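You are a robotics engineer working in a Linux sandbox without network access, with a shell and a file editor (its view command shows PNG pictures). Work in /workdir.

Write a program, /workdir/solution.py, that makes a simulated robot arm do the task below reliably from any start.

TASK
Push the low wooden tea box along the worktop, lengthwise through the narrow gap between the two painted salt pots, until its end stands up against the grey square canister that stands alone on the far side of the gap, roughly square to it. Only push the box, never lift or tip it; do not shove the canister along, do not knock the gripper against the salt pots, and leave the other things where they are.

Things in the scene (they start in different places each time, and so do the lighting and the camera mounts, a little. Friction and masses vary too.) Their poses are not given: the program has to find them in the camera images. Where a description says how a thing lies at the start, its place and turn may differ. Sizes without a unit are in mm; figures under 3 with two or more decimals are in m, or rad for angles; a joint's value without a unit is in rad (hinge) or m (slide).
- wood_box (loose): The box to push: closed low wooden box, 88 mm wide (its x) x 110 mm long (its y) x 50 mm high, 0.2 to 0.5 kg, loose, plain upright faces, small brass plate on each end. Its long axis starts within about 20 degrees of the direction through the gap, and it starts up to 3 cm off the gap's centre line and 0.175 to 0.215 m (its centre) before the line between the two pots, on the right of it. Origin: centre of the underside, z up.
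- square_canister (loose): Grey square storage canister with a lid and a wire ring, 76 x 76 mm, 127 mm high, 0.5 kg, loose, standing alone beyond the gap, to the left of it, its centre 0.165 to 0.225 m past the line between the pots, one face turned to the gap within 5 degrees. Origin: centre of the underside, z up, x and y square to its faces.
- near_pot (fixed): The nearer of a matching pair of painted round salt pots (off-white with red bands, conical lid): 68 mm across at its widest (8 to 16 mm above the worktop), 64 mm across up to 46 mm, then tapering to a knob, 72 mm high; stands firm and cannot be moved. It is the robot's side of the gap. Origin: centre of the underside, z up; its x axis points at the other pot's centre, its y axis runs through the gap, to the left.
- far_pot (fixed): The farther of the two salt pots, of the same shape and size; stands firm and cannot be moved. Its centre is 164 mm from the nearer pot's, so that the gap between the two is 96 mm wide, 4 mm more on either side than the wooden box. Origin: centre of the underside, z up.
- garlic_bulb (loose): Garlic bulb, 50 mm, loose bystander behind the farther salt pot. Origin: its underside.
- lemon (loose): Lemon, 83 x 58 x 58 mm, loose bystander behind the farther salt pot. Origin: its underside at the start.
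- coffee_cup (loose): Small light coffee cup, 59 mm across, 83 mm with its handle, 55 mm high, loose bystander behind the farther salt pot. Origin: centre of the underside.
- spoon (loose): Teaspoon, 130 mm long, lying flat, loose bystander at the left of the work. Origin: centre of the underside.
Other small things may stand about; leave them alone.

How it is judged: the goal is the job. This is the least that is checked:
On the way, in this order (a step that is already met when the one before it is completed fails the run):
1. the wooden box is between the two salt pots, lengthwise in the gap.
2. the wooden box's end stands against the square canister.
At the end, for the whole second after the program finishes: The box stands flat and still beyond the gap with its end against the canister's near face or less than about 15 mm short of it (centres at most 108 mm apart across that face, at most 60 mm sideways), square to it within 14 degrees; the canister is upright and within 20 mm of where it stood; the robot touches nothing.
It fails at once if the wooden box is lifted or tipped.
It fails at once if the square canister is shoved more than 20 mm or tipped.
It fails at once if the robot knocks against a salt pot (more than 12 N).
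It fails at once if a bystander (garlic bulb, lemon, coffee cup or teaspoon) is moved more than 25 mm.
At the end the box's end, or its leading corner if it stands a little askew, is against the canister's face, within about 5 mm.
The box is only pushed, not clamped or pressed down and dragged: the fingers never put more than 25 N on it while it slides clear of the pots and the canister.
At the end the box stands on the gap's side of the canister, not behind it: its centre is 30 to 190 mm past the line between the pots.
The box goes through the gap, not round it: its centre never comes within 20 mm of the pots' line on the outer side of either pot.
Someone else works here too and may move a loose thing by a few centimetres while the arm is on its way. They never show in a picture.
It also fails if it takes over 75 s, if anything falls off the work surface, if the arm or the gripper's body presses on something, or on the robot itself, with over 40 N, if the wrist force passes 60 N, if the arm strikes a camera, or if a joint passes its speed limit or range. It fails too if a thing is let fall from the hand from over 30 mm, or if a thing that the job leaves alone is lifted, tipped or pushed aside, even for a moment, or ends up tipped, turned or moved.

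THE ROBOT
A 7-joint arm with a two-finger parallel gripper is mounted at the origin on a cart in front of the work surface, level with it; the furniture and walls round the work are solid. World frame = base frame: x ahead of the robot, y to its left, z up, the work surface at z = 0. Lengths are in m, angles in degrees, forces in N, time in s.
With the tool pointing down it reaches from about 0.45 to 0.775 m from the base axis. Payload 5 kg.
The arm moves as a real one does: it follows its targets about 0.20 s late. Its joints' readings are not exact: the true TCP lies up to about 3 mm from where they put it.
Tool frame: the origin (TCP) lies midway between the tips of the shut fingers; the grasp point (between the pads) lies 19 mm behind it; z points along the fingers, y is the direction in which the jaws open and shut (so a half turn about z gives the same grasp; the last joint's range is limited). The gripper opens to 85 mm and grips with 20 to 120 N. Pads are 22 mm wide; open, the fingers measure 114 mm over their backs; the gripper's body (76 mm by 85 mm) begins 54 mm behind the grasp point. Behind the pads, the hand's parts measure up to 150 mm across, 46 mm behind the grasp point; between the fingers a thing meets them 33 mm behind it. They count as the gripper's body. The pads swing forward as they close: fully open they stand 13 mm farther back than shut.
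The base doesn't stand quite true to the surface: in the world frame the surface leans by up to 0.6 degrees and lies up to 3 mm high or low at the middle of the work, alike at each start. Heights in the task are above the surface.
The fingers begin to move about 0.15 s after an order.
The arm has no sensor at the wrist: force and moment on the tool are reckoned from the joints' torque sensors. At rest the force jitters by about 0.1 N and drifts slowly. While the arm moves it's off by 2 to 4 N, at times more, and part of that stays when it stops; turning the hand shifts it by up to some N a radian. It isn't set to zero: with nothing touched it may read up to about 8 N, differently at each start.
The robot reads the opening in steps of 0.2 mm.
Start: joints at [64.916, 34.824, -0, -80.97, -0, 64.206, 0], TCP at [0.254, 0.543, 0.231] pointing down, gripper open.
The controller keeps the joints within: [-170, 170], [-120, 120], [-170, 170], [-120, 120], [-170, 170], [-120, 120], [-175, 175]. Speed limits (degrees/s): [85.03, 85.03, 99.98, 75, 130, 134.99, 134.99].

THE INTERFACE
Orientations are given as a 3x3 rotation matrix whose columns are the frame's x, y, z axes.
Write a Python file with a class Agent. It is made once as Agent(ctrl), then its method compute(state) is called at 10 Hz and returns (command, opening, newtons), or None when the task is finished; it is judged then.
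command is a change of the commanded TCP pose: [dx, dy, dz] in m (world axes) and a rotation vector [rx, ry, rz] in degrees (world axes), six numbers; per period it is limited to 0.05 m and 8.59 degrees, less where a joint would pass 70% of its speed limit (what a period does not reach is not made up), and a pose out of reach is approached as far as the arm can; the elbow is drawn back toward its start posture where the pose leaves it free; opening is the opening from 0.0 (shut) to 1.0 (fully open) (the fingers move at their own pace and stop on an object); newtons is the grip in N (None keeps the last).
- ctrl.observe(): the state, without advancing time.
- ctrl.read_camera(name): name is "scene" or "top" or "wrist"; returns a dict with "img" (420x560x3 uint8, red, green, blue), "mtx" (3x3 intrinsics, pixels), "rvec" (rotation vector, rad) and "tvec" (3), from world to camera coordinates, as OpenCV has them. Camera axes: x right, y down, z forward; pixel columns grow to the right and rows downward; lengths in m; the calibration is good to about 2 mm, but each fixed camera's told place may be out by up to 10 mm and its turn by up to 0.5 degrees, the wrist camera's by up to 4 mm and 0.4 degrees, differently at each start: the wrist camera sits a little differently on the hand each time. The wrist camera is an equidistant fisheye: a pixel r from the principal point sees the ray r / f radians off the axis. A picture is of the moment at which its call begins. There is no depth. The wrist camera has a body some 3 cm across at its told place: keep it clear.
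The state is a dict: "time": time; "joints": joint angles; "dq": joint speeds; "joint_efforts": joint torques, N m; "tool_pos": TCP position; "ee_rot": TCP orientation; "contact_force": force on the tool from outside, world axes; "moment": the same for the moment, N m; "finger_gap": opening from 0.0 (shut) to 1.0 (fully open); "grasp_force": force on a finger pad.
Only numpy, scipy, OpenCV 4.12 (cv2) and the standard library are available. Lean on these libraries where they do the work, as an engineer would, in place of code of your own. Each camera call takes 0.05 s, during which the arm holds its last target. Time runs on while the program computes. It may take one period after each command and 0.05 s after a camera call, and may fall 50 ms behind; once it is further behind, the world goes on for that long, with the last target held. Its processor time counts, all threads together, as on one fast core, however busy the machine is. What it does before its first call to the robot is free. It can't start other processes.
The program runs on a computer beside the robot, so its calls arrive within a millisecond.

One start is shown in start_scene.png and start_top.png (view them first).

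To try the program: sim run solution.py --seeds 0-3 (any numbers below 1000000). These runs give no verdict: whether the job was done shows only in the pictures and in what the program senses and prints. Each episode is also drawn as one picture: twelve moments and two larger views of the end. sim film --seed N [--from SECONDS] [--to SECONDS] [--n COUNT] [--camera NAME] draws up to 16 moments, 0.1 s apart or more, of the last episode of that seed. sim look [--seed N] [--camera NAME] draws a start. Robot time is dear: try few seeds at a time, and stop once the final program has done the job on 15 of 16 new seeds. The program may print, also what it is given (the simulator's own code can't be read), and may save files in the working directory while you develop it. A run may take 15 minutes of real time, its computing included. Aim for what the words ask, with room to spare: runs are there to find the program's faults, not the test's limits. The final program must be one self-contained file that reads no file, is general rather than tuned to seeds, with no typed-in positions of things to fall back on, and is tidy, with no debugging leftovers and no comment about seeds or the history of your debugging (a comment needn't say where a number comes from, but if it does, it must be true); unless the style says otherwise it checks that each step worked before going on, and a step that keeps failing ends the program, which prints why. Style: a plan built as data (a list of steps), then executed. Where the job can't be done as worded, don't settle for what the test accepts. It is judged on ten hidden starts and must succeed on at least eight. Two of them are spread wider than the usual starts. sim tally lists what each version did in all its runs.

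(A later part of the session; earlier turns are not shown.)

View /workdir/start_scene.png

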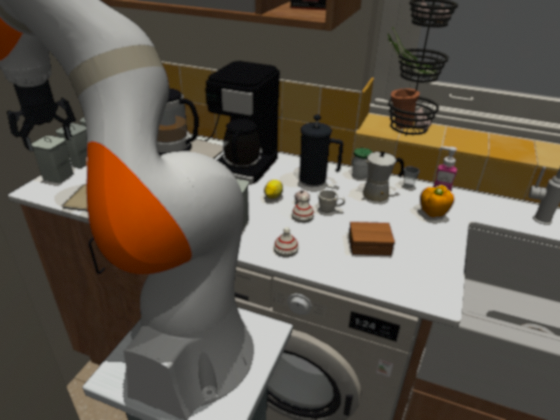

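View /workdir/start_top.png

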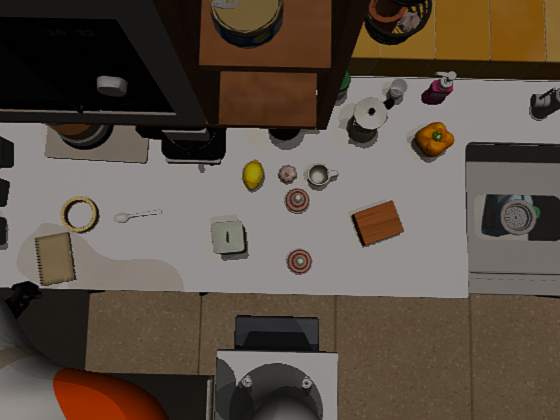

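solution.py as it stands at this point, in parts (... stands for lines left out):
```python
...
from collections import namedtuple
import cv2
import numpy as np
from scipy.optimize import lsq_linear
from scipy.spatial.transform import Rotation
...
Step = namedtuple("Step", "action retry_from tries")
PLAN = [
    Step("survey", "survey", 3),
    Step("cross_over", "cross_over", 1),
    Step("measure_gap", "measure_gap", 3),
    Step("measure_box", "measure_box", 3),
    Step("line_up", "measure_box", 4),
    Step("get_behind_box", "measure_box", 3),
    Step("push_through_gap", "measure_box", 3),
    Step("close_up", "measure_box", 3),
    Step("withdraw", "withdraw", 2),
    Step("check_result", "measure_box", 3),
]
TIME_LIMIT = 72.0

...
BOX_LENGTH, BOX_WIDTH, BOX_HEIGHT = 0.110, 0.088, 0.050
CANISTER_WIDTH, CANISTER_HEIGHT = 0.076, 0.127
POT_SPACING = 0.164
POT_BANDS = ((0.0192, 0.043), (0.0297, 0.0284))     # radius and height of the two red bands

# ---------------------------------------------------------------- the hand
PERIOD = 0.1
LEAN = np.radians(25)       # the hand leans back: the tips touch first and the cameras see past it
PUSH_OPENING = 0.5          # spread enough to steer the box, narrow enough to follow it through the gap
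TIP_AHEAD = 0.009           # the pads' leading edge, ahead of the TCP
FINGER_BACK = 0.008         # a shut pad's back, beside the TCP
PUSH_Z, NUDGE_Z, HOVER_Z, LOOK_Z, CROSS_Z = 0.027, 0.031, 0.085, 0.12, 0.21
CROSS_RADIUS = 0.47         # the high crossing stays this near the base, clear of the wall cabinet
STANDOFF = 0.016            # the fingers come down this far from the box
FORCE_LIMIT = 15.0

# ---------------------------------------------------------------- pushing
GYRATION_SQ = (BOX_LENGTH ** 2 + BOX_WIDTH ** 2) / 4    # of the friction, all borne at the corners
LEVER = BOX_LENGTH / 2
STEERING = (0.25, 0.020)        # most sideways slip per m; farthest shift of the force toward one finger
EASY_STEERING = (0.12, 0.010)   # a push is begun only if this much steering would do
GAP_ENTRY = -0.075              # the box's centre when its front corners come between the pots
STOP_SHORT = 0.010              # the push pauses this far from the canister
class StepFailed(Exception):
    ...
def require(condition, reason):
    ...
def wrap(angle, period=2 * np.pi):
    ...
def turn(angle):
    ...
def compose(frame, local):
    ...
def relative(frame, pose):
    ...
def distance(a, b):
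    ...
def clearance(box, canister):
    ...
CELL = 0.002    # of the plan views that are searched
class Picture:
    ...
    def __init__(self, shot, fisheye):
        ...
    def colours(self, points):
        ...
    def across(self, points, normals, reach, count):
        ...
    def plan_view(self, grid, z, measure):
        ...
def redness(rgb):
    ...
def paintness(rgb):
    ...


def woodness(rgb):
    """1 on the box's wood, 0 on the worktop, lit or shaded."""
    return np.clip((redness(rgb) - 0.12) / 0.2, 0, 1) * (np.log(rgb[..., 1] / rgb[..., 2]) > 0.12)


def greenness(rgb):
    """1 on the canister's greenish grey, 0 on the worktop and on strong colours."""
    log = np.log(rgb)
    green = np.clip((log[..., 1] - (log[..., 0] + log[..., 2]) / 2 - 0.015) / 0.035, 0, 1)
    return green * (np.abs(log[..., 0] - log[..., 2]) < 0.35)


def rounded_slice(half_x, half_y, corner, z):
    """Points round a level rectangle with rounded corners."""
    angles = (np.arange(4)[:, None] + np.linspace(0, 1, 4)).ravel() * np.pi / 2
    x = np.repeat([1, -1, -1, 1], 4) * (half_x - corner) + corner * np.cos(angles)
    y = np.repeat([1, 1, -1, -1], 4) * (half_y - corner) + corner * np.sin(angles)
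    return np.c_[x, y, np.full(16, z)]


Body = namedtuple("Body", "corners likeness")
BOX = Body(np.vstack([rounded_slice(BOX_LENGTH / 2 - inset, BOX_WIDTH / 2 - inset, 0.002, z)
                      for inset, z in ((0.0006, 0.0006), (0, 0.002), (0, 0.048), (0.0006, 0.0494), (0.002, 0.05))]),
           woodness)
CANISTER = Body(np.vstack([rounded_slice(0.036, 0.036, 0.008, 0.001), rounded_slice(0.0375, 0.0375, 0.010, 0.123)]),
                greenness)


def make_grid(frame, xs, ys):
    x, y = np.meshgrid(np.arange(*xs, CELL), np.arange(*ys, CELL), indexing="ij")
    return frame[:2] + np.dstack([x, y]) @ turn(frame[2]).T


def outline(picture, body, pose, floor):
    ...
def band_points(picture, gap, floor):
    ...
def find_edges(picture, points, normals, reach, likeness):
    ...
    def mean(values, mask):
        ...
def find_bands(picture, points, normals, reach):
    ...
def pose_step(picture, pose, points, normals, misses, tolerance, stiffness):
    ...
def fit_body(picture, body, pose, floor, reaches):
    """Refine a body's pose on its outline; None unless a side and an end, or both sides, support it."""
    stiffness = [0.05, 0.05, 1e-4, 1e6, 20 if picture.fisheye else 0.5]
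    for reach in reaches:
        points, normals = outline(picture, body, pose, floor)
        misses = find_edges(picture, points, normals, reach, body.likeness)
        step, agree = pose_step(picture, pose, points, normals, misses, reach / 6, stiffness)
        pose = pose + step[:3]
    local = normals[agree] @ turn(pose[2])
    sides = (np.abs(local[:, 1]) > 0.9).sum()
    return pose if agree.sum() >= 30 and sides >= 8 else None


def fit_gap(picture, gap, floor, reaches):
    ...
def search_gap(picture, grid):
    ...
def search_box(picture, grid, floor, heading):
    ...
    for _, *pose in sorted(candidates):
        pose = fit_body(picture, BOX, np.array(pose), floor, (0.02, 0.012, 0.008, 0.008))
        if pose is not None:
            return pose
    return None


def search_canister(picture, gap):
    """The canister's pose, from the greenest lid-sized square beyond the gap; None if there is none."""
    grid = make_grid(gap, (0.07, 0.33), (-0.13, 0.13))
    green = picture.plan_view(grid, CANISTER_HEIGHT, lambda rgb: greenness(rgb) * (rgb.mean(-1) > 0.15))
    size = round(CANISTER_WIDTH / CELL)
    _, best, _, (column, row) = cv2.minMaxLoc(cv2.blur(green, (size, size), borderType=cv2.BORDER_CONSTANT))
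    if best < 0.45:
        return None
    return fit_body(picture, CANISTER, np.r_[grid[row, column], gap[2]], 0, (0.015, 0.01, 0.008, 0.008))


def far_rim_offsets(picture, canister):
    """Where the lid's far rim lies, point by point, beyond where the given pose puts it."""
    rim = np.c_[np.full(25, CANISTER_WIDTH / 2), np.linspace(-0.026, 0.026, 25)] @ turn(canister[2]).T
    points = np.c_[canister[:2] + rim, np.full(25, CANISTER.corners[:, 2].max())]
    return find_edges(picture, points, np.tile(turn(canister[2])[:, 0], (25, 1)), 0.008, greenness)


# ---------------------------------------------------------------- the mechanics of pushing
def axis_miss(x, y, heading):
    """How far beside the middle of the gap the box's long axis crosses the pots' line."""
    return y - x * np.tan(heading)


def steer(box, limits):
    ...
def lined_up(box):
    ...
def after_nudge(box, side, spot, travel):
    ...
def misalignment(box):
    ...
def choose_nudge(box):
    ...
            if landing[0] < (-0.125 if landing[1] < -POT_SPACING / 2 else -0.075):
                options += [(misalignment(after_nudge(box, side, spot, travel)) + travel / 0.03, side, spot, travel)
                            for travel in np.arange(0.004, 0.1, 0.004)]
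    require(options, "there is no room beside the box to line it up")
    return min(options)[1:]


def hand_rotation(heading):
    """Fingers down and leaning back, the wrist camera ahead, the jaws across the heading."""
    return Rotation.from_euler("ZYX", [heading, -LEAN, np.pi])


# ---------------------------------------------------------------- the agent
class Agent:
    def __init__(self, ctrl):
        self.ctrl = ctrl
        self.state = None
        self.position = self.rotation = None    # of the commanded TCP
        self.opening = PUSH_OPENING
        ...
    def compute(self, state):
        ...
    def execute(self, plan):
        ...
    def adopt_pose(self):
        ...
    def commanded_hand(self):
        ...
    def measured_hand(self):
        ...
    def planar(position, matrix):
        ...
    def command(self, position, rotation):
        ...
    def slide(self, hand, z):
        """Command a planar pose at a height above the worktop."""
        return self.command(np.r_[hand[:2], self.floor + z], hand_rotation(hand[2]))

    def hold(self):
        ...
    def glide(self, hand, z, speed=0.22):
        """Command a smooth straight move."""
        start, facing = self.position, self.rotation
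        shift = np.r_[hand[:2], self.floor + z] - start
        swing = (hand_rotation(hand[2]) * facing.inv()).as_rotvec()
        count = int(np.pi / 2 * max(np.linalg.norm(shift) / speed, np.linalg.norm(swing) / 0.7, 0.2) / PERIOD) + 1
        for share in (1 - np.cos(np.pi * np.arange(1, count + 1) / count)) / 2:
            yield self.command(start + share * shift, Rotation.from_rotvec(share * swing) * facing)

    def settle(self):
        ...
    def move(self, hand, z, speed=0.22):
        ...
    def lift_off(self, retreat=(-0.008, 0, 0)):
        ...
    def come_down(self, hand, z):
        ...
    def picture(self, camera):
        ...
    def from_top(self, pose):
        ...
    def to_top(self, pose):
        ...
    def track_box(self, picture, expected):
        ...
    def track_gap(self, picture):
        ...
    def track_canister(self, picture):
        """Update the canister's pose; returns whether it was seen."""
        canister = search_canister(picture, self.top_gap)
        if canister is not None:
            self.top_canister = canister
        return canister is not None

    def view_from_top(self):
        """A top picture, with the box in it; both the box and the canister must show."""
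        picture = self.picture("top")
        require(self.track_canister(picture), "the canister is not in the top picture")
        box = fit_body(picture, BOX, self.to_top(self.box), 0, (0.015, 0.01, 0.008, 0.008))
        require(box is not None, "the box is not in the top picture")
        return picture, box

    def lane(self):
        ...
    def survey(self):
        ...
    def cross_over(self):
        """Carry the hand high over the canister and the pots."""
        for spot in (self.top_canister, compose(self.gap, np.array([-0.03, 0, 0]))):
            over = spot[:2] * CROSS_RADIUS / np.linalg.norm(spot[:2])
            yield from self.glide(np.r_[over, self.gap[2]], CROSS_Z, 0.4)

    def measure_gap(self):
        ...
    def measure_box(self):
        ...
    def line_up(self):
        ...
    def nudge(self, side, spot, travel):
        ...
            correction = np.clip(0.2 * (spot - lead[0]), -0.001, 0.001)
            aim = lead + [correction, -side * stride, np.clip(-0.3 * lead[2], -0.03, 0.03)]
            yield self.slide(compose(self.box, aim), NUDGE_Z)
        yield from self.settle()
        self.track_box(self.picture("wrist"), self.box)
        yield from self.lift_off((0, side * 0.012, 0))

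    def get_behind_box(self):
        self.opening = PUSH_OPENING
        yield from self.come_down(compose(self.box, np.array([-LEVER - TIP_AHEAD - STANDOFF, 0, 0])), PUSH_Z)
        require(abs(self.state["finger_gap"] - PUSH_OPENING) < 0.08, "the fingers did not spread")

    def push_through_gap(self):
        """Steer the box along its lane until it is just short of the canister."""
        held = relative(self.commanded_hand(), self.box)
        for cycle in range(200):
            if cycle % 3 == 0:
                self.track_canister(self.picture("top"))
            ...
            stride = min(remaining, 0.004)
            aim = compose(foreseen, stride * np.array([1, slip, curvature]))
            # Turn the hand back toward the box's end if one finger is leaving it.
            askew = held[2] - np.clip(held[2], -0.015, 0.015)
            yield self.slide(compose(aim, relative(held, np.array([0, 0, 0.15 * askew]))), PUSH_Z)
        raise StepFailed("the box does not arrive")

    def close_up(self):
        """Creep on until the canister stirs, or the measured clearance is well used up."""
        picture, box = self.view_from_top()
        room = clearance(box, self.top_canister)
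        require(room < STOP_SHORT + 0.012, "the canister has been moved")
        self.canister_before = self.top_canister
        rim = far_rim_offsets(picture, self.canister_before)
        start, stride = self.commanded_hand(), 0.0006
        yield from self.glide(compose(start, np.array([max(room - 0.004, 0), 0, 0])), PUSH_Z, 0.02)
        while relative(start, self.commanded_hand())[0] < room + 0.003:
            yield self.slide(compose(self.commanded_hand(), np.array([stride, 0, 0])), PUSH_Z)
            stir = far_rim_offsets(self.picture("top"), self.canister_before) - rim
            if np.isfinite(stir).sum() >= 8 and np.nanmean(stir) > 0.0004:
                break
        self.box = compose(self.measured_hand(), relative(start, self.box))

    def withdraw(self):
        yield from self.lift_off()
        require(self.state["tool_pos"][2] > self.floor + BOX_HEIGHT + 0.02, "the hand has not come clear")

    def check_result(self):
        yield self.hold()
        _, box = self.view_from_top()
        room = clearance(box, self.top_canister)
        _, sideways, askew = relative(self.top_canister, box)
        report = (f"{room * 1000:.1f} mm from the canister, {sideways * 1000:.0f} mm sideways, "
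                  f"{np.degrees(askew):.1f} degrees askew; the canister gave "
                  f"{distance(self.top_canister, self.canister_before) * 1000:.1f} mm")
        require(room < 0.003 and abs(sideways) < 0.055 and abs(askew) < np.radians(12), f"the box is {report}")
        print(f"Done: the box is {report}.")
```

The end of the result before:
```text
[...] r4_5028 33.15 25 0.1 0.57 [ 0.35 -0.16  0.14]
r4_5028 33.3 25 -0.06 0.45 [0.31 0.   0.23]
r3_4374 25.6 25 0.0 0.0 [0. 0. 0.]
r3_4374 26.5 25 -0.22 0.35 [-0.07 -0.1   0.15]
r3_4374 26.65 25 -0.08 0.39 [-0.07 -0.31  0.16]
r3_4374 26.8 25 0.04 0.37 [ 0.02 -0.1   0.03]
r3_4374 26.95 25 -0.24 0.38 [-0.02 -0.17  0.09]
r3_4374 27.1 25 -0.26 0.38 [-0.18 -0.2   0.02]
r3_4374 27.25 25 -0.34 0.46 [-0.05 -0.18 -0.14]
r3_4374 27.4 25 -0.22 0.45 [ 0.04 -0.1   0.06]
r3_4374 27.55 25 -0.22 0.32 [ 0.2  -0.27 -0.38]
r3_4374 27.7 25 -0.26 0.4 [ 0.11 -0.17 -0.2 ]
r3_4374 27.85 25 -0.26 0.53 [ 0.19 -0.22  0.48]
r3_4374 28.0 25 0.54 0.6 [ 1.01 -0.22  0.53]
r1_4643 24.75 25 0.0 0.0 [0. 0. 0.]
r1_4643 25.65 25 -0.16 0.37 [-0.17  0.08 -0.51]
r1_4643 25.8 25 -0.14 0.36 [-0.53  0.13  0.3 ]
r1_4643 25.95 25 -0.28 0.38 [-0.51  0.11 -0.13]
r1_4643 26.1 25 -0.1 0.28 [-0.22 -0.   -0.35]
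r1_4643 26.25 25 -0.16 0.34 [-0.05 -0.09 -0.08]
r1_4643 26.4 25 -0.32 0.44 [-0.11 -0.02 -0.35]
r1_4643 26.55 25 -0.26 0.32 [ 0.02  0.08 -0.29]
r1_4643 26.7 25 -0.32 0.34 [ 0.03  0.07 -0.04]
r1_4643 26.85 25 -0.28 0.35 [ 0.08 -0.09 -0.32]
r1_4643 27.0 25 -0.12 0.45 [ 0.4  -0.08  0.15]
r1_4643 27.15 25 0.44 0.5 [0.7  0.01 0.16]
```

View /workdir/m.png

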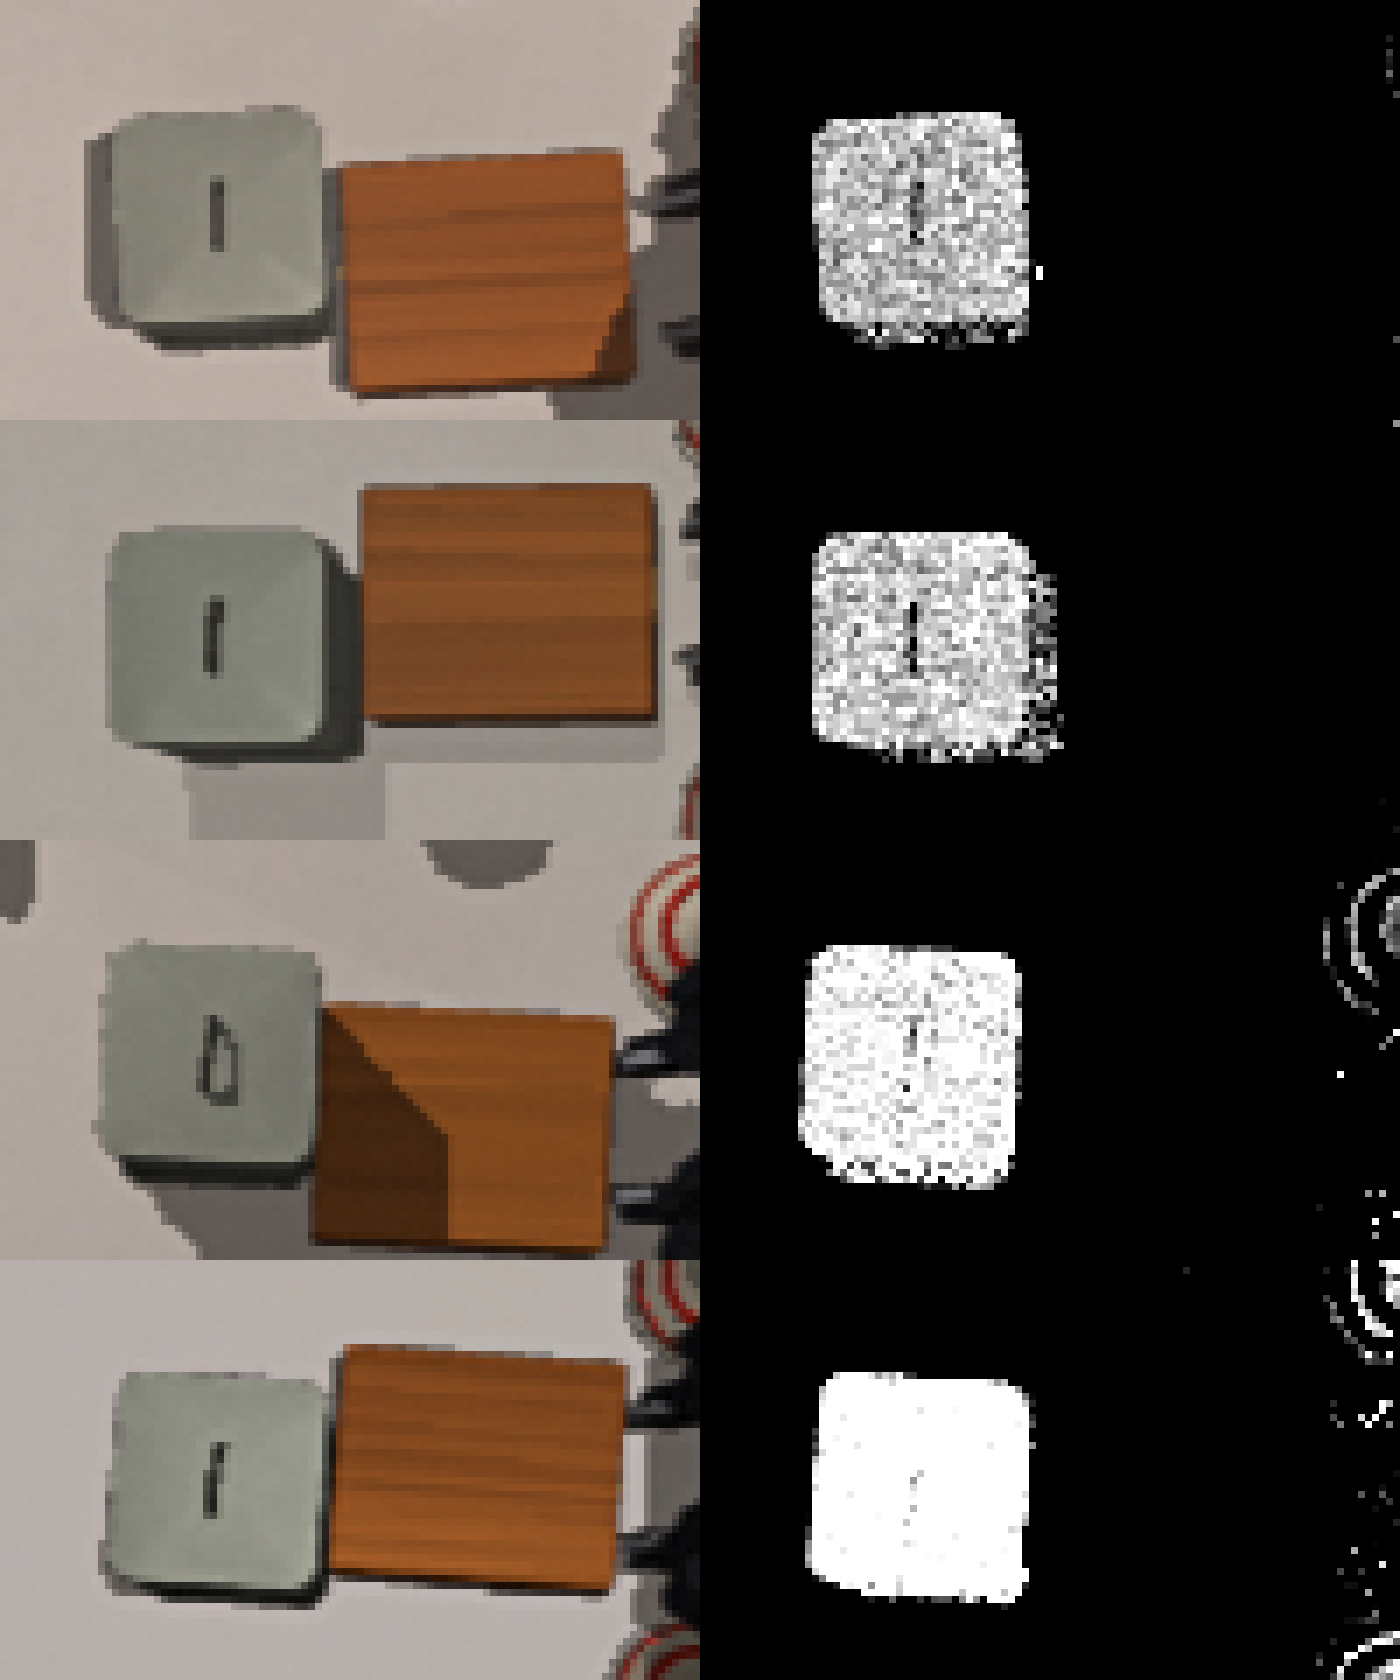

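```bash
cd /workdir; mkdir -p looks; time (for s in $(seq 100 159); do f=$(sim look --seed $s --camera top | awk '{print $2}'); mv $f looks/$s.png; done)
cat > t5.py <<'E'
from solution import *
import pickle,glob
np.set_printoptions(precision=1,suppress=True,linewidth=170)
L,P,B=pickle.load(open('data/p1_27403.pkl','rb'))
S=[1e3,1e3,57.3]
for f in sorted(glob.glob('looks/*.png')):
    s=dict(L[0][1]['top']);s['img']=np.ascontiguousarray(cv2.imread(f)[...,::-1]);pic=Picture(s,False)
    try:
        r=search_gap(pic,make_grid(np.zeros(3),(0.25,0.8),(-0.45,0.35)));g=fit_gap(pic,r,0,(.006,.006))[0]
        b=search_box(pic,make_grid(g,(-.38,0),(-.17,.17)),0,g[2]);c=search_canister(pic,g)
        raw=lambda rgb:np.log(rgb[...,1]/np.sqrt(rgb[...,0]*rgb[...,2]))*1000
        w=compose(b,np.array([-.08-.127,0,0]))
        print(f[6:9],g*S,relative(g,b)*S,relative(g,c)*S,lined_up(relative(g,b)),round(np.hypot(*w[:2]),3),int(np.median(pic.plan_view(make_grid(g,(.07,.33),(-.13,.13)),.127,raw))),int(np.median(pic.plan_view(make_grid(c,(-.03,.03),(-.03,.03)),.127,raw))),pic.white)
    except Exception as e: print(f,'FAIL',e)
E
python3 t5.py
```

```text
looks/100.png FAIL 'NoneType' object is not subscriptable
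101 [486.9 -36.7  95.4] [-203.6  -28.8    7.1] [165.3  -0.3  -0.2] True 0.727 3 49 [187. 178. 173.]
102 [ 475.4 -139.9   91.3] [-209.   -32.    -6.2] [198.8  -8.2   5.3] False 0.743 5 49 [172. 163. 158.]
103 [450.7 -60.5 102.7] [-198.5  -12.3    9.5] [222.3   1.5  -3.4] True 0.733 0 58 [184. 176. 171.]
104 [ 487.2 -136.    86.4] [-188.2  -11.3    1.6] [219.4 -11.5   0. ] True 0.715 3 54 [174. 166. 159.]
105 [492.5 -25.8  99.8] [-182.5   -6.6   -7.4] [181.9  13.9   0.4] True 0.678 2 64 [181. 175. 173.]
106 [ 459.  -150.1   92.6] [-216.3   10.5  -17.4] [174.3 -21.   -4.3] False 0.697 2 49 [175. 166. 158.]
107 [ 478.6 -127.6  100.9] [-186.    19.2  -11.1] [173.3  18.    4.7] True 0.718 3 67 [155. 149. 150.]
108 [ 498.1 -137.5   89.7] [-195.2    2.     2. ] [174.7   2.4  -3.1] True 0.736 3 56 [156. 150. 142.]
109 [ 456.4 -101.6   89.7] [-179.2   -3.8    0.6] [179.3  -9.    2.6] True 0.671 0 50 [173. 165. 158.]
110 [ 468.4 -113.2   93. ] [-198.9   23.5   -9.3] [203.5  16.8   1. ] True 0.675 1 53 [163. 154. 142.]
111 [ 448.  -121.8   99.3] [-214.    14.5    8.5] [193.8  17.    4.7] True 0.752 2 47 [174. 160. 146.]
112 [460.6 -31.1  84.2] [-188.4   10.1   13. ] [213.9 -19.2  -0.1] False 0.623 3 54 [164. 152. 144.]
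113 [470.9 -54.2  95.4] [-186.3   26.4    4.5] [172.4   9.3   1.4] False 0.668 3 60 [166. 157. 155.]
114 [ 477.5 -186.5   98.4] [-214.6  -25.   -19.7] [175.6  -2.    5.2] False 0.775 0 64 [166. 160. 160.]
115 [466.5 -73.7 101.7] [-201.5   16.2  -12.8] [174.2  -0.5   0.7] True 0.685 0 49 [166. 162. 163.]
116 [435.5 -46.6 103.2] [-199.8   10.8  -12.9] [225.6 -19.1  -1.6] True 0.652 2 62 [175. 169. 168.]
117 [ 490.1 -146.8   89.6] [-194.4   17.    -7.5] [217.6  21.4   3.5] True 0.703 -2 47 [184. 176. 166.]
118 [485.8 -81.7  87. ] [-179.6    2.7   12. ] [189.7  -7.4   0.6] False 0.688 -3 60 [155. 148. 147.]
119 [494.2 -85.1  87.8] [-177.2   -4.6   15.2] [205.4  11.3  -1.3] False 0.711 0 48 [172. 166. 161.]
120 [ 493.3 -174.    98.3] [-190.2  -30.5   -1.1] [175.2   7.9  -1.1] False 0.806 0 59 [179. 173. 172.]
121 [ 477.  -150.7   96.7] [-210.    16.9    6.7] [184.5 -18.7   1.1] True 0.775 3 48 [166. 159. 154.]
122 [ 473.1 -182.    89.1] [-181.4  -26.4    5.2] [173.7  -5.5   0.2] True 0.766 0 43 [156. 147. 138.]
123 [ 499.4 -113.4   86.2] [-180.6  -20.4  -10.3] [178.1 -13.5   0.6] False 0.674 0 52 [189. 177. 166.]
124 [468.9 -35.1 100.8] [-204.3    3.   -13.5] [181.5 -20.3   0.2] True 0.664 3 51 [185. 174. 165.]
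125 [ 483.1 -161.8   85.8] [-214.2    8.9    9.5] [214.7  13.8  -4.3] True 0.752 0 46 [160. 157. 152.]
126 [460.5  30.4 106.4] [-214.2   -2.9  -16.2] [197.2  16.5  -1.6] False 0.648 2 47 [167. 158. 148.]
127 [459.5 -61.9 103.8] [-218.4   12.7  -13. ] [194.3 -17.4  -1.8] True 0.697 0 47 [145. 140. 134.]
128 [ 487.2 -144.6   93.5] [-201.7   -3.    -6.3] [208.6 -13.6  -2.5] True 0.74 0 50 [183. 175. 168.]
129 [451.4 -45.4 102. ] [-206.5  -25.4   18.8] [206.4  17.8   1.7] True 0.753 0 49 [154. 143. 135.]
130 [ 485.3 -156.7   93.5] [-215.1  -14.4   10.1] [173.4  -7.2   0. ] True 0.801 0 60 [164. 156. 151.]
131 [496.5 -39.6  85.3] [-179.7   -8.8    7.8] [172.   -9.4  -3.1] True 0.658 3 39 [151. 145. 137.]
132 [467.3  34.5 101.6] [-203.7  -28.9   18.7] [224.4  12.1  -1.9] True 0.725 -5 39 [177. 167. 155.]
133 [486.9 -93.6  97.2] [-191.2   -5.6    7.4] [201.8  10.9   0.1] True 0.746 6 44 [165. 158. 154.]
134 [ 474.8 -151.1  101.1] [-207.8   16.8   -5.8] [189.   17.9  -4. ] True 0.766 0 35 [184. 178. 167.]
135 [489.3 -42.1 104.6] [-191.4  -23.2  -13.4] [219.2  14.7  -0.4] False 0.708 0 45 [181. 164. 147.]
136 [460.7 -90.   89.8] [-183.1   17.9  -13.8] [194.4  14.3   0.3] True 0.615 3 59 [169. 160. 157.]
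137 [ 492.4 -168.1   98.3] [-199.7   25.5   11.9] [197.4 -12.    0.2] False 0.8 0 68 [152. 149. 149.]
138 [465.1  21.7 104.1] [-190.6   24.4   -9.6] [187.1  10.4  -1.8] True 0.629 3 45 [173. 162. 155.]
139 [ 444.7 -101.1   83.1] [-186.7  -23.5  -15.1] [225.6  14.1  -1.4] False 0.606 0 46 [181. 171. 164.]
140 [476.4 -93.6  87.5] [-179.5   19.2    8.3] [192.3  18.8  -3.4] False 0.671 0 50 [150. 145. 139.]
141 [470.1  37.9  86.9] [-185.6   -2.4   -4. ] [217.   14.8  -2.7] True 0.562 0 50 [165. 152. 136.]
142 [451.6 -82.  104.4] [-199.7    8.8   12.2] [204.2  10.2  -2. ] False 0.746 2 59 [178. 170. 167.]
143 [479.5 -77.9  98.5] [-210.4    1.4   11.5] [209.2   8.    5.4] True 0.753 -3 42 [165. 156. 146.]
144 [ 500.1 -187.9   85.8] [-210.2   -1.7    0.6] [167.3  15.2  -2.8] True 0.767 0 59 [171. 165. 165.]
145 [ 500.6 -113.2   86.2] [-178.2   13.3   -3. ] [202.5   8.5   0.3] True 0.67 0 63 [142. 138. 141.]
146 [ 489.6 -167.9   92. ] [-210.6   23.5   -6.6] [189.5  17.5  -1.7] True 0.743 6 50 [159. 149. 143.]
147 [498.1 -71.2  96.8] [-212.9    5.5  -15.1] [164.7  19.    4. ] True 0.69 3 53 [166. 153. 144.]
148 [ 498.6 -117.9   98. ] [-192.    -7.6   20.2] [185.4 -19.6   3.8] False 0.798 0 50 [181. 170. 163.]
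149 [435.1 -89.1  98.3] [-199.3  -12.6  -14.4] [210.1 -17.7  -2.5] False 0.668 0 51 [167. 160. 151.]
150 [451.8 -39.   90.7] [-205.3   10.4    4.3] [210.9 -17.1   2.6] True 0.646 -2 58 [168. 161. 157.]
151 [ 467.9 -166.9   98.6] [-200.7    2.5   18. ] [192.9  -3.7   4.2] False 0.806 3 35 [184. 174. 167.]
152 [ 450.  -175.3   93.9] [-192.     9.5    5.8] [217.9 -11.    1. ] True 0.752 2 60 [177. 173. 171.]
153 [489.5 -57.3 102. ] [-218.6  -26.5  -10.9] [217.7  15.6   2.8] False 0.736 3 49 [159. 148. 140.]
154 [476.3 -69.5  86.6] [-206.4  -24.4   19.2] [191.5 -15.1   3. ] True 0.723 0 49 [182. 171. 163.]
155 [467.2 -49.2  95.9] [-206.2    7.8   10.9] [178.3  17.   -2.7] True 0.706 -3 60 [145. 140. 140.]
156 [ 475.9 -116.9   84.6] [-211.9   16.2   -2.9] [216.4  14.2   2.3] True 0.671 -3 44 [184. 171. 159.]
157 [477.8 -91.3  87.3] [-189.2  -22.2  -17.4] [217.6   2.5   3.6] False 0.634 3 49 [166. 165. 162.]
158 [480.6 -92.6  95.2] [-183.2   20.3  -16. ] [168.6  -1.1  -4.5] True 0.65 0 41 [178. 170. 162.]
159 [480.6 -41.1  90.8] [-202.8   18.7  -16.4] [192.5  13.3   0.9] True 0.603 0 38 [182. 171. 158.]

real	6m6.211s
user	0m3.904s
sys	0m1.648s
```

```bash
cd /workdir; cat > t6.py <<'E'
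from solution import *
import pickle
L,P,B=pickle.load(open('data/p1_27403.pkl','rb'))
s=dict(L[0][1]['top']);s['img']=np.ascontiguousarray(cv2.imread('looks/100.png')[...,::-1]);pic=Picture(s,False)
r=search_gap(pic,make_grid(np.zeros(3),(0.25,0.8),(-0.45,0.35)));print(r);g=fit_gap(pic,r,0,(.006,.006))[0]
print(g,search_box(pic,make_grid(g,(-.38,0),(-.17,.17)),0,g[2]),search_canister(pic,g),pic.white)
raw=lambda rgb:np.log(rgb[...,1]/np.sqrt(rgb[...,0]*rgb[...,2]))*1000
print(cv2.blur(pic.plan_view(make_grid(g,(.07,.33),(-.13,.13)),.127,raw),(20,20))[::12,::12].round())
E
python3 t6.py
```

View /workdir/looks/100.png

```text
[ 0.489      -0.017       1.46013911]
[ 0.48957586 -0.01723922  1.45979508] [ 0.47938753 -0.22625618  1.30686545] None [182. 176. 166.]
[[  5.   6.   8.   9.   8.   7.   6.   2.  -0.   0.   4.]
 [ 42.  18.   6.   8.   7.   6.   3.   1.  -1.   0.   4.]
 [336. 183.  18.   7.   5.   1.  -4.  -4.  -3.  -1.   3.]
 [440. 244.  22.   2.  -0.  -1.  -3.  -5.  -5.  -2.   2.]
 [103.  42.  -1.   1.  14.  22.  21.   8.  -6.  -3.  -0.]
 [ -3.  -4.  -2.   2.  23.  31.  31.  13.  -6.  -5.  -2.]
 [ -8.  -7.  -6.  -1.  22.  31.  31.  11.  -6.  -6.  -4.]
 [-10.  -9.  -8.  -4.   8.  12.  11.  -0.  -6.  -5.  -5.]
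 [-11.  -8.  -5.  -6.  -5.  -6.  -7.  -6.  -5.  -4.  -3.]
 [-12.  -8.  -3.  -5.  -6.  -7.  -8.  -5.  -4.  -4.  -3.]
 [-12.  -9.  -3.  -4.  -4.  -5.  -7.  -5.  -3.  -2.  -2.]]
```

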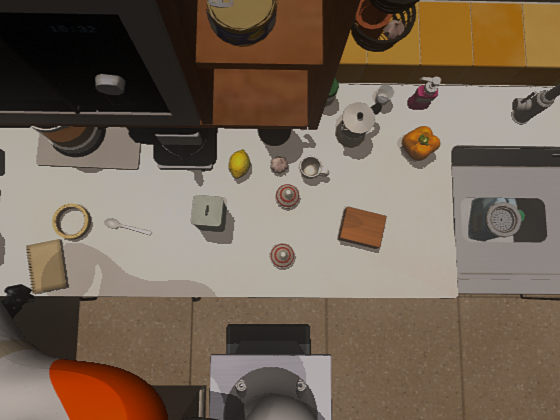

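```bash
cd /workdir; python3 - <<'E'
s=open('solution.py').read()
def rep(a,b):
    global s
    assert s.count(a)==1,a
    s=s.replace(a,b)
def between(a,b,new):
    global s
    i=s.index(a);j=s.index(b,i);s=s[:i]+new+s[j:]
between('def greenness(rgb):','def rounded_slice','''def greenness(rgb):
    """A little higher on the canister's greenish grey than on the worktop; 0 on strong colours."""
    log = np.log(rgb)
    green = np.clip(log[..., 1] - (log[..., 0] + log[..., 2]) / 2, -0.04, 0.1)
    return green * (np.abs(log[..., 0] - log[..., 2]) < 0.35)


''')
between('CANISTER = Body(','def make_grid','''CANISTER_CORNERS = np.vstack([rounded_slice(0.036, 0.036, 0.008, 0.001), rounded_slice(0.0375, 0.0375, 0.010, 0.123)])


''')
between('def search_canister','# ---------------------------------------------------------------- the mechanics','''def search_canister(picture, gap):
    """The canister's pose, from the greenest lid-sized square beyond the gap; None if there is none."""
    grid = make_grid(gap, (0.07, 0.33), (-0.13, 0.13))
    green = picture.plan_view(grid, CANISTER_HEIGHT, lambda rgb: greenness(rgb) * (rgb.mean(-1) > 0.15))
    size = round(0.9 * CANISTER_WIDTH / CELL)
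    _, lid, _, (column, row) = cv2.minMaxLoc(cv2.blur(green, (size, size), borderType=cv2.BORDER_CONSTANT))
    worktop = np.median(green[np.abs(np.linalg.norm(grid - grid[row, column], axis=-1) - 0.065) < 0.01])
    if lid - worktop < 0.015:
        return None
    canister = Body(CANISTER_CORNERS, lambda rgb: np.clip((greenness(rgb) - worktop) / (lid - worktop), 0, 1))
    return fit_body(picture, canister, np.r_[grid[row, column], gap[2]], 0, (0.015, 0.01, 0.008, 0.008))


''')
rep('''None unless a side and an end, or both sides, support it."""''','''None unless both a side and an end support it."""''')
rep('''    local = normals[agree] @ turn(pose[2])
    sides = (np.abs(local[:, 1]) > 0.9).sum()
    return pose if agree.sum() >= 30 and sides >= 8 else None''','''    ends, sides = (np.abs(normals[agree] @ turn(pose[2])) > 0.9).sum(0)
    return pose if agree.sum() >= 30 and min(ends, sides) >= 6 else None''')
between('def hand_rotation','# ---------------------------------------------------------------- the agent','''def hand_rotation(hand):
    """Fingers down, wrist camera ahead, jaws across the heading; leaning back as far as reach allows."""
    along, beside = hand[:2] @ turn(hand[2])
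    room = along + np.sqrt(max(WRIST_REACH ** 2 - beside ** 2, 0))
    lean = np.arcsin(np.clip(room / WRIST_TO_TCP, 0, np.sin(LEAN)))
    return Rotation.from_euler("ZYX", [hand[2], -lean, np.pi])


''')
rep('hand_rotation(hand[2]))\n','hand_rotation(hand))\n')
rep('hand_rotation(hand[2]) *','hand_rotation(hand) *')
rep('PUSH_OPENING = 0.5 ','WRIST_TO_TCP, WRIST_REACH = 0.30, 0.78\nPUSH_OPENING = 0.5 ')
rep('0.12, 0.21\n','0.12, 0.20\n')
rep('np.r_[over, self.gap[2]], CROSS_Z, 0.4)','np.r_[over, np.pi / 2], CROSS_Z, 0.33)')
between('    def close_up','    def withdraw','''    def close_up(self):
        """Creep on until the canister stirs, or the measured clearance is more than used up."""
        box = self.box_from_top()
        self.canister_before = self.top_canister
        room = clearance(box, self.canister_before)
        require(room < STOP_SHORT + 0.012, "the canister has been moved")
        start, most = self.commanded_hand(), room + STANDOFF + 0.012
        while room > -0.0025 and relative(self.canister_before, self.top_canister)[0] < 0.001:
            require(relative(start, self.commanded_hand())[0] < most, "the box does not advance")
            stride = np.clip(0.2 * room, 0.0006, 0.002)
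            yield self.slide(compose(self.commanded_hand(), np.array([stride, 0, 0])), PUSH_Z)
            room = clearance(self.box_from_top(), self.canister_before)

''')
between('    def view_from_top','    def lane','''    def box_from_top(self):
        """Update the canister and the box from one top picture; returns the box as that camera places it."""
        picture = self.picture("top")
        require(self.track_canister(picture), "the canister is not in the top picture")
        box = fit_body(picture, BOX, self.to_top(self.box), 0, (0.015, 0.01, 0.008, 0.008))
        require(box is not None, "the box is not in the top picture")
        self.box = self.from_top(box)
        return box

''')
rep('_, box = self.view_from_top()','box = self.box_from_top()')
rep('room < 0.003 and','room < 0.0025 and')
open('solution.py','w').write(s)
E
cat > t7.py <<'E'
import solution
from solution import *
import pickle,glob
L,P,B=pickle.load(open('data/p1_27403.pkl','rb'))
ps=solution.pose_step; last=[]
def spy(pic,pose,p,n,*a):
    r=ps(pic,pose,p,n,*a); last[:]=[r[1].sum(),*(np.abs(n[r[1]]@turn(pose[2]))>.9).sum(0)]; return r
solution.pose_step=spy
R=[]
for f in sorted(glob.glob('looks/*.png')):
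    s=dict(L[0][1]['top']);s['img']=np.ascontiguousarray(cv2.imread(f)[...,::-1]);pic=Picture(s,False)
    r=search_gap(pic,make_grid(np.zeros(3),(0.25,0.8),(-0.45,0.35)));g=fit_gap(pic,r,0,(.006,.006))[0];a=last[0]
    b=search_box(pic,make_grid(g,(-.38,0),(-.17,.17)),0,g[2]);bb=list(last);c=search_canister(pic,g)
    gr=make_grid(b,(-.04,.04),(-.03,.03))
    R.append([a,*bb,*last,*relative(g,c)*[1e3,1e3,57.3],np.percentile(pic.plan_view(gr,.05,redness),5),np.percentile(pic.plan_view(gr,.05,lambda r:np.log(r[...,1]/r[...,2])),5)])
np.set_printoptions(precision=2,suppress=True,linewidth=170);print(np.min(R,0),np.max(R,0),sep='\n')
for f in glob.glob('data/r*.pkl'):
    log,sh=pickle.load(open(f,'rb'));o=[];cs=[]
    for t,st,cam,shot,gap,box,fl,tg,tc in sh:
        p=Picture(shot,cam=='wrist')
        if cam=='wrist' and st in('push_through_gap','get_behind_box'):
            b=fit_body(p,BOX,box,fl,(.01,.005,.004));o.append(f'{last[1]}/{last[2]}')
        if st=='close_up': cs.append(relative(tg,search_canister(p,tg))[0]*1e3)
    print(f,*o);print(np.array(cs)-cs[0])
E
python3 t7.py
```

```text
[100.   103.    27.    67.    46.    21.    13.   164.76 -20.93  -4.49   0.34   0.32]
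[172.   135.    56.    79.    81.    42.    41.   225.5   21.55   5.37   0.58   0.83]
data/r2_4860.pkl 54/70 58/70 59/70 59/70 58/70 58/70 58/70 59/70 57/70 59/63 58/53 58/53 58/53 58/54 58/52 58/55 58/66 58/70 54/70 52/70 58/70 54/70 60/70
[ 0.   -0.35 -0.42 -0.37 -0.47 -0.41 -0.4  -0.43 -0.31 -0.29 -0.42 -0.29 -0.26 -0.49 -0.42 -0.49 -0.35 -0.32 -0.37 -0.31 -0.3  -0.27 -0.31]
data/r1_4643.pkl 45/70 49/70 49/70 58/70 57/70 57/70 58/70 58/70 58/70 58/64 58/54 59/54 57/54 57/54 57/54 57/54 57/64 58/70
[ 0.   -0.31 -0.57 -0.47 -0.27 -0.15 -0.17  0.01 -0.03 -0.05  0.33  0.84]
data/r4_5028.pkl 45/70 49/70 49/70 58/70 58/70 59/70 59/70 57/70 57/70 59/63 59/54 59/54 59/54 59/54 58/54 59/55 58/66 56/70 46/70 44/70 40/70 44/70 44/70 42/70
[0.   0.38 0.77 0.8  0.93 0.92 0.85 0.9  0.81 0.63 0.65 0.8  0.98 0.97 0.61 0.92 0.81 0.59 0.97 0.86 0.93 0.95 0.7  0.84 0.86 0.76 0.8  0.7 ]
data/r3_4374.pkl 45/70 51/70 50/70 59/70 51/70 51/70 50/70 52/70 54/70 56/69 53/61 56/52 53/54 54/54 55/54 56/54 50/56 46/66 47/70
[ 0.   -0.07  0.03  0.09 -0.07 -0.    0.02  0.22  0.11  0.25  0.34  1.02]
```

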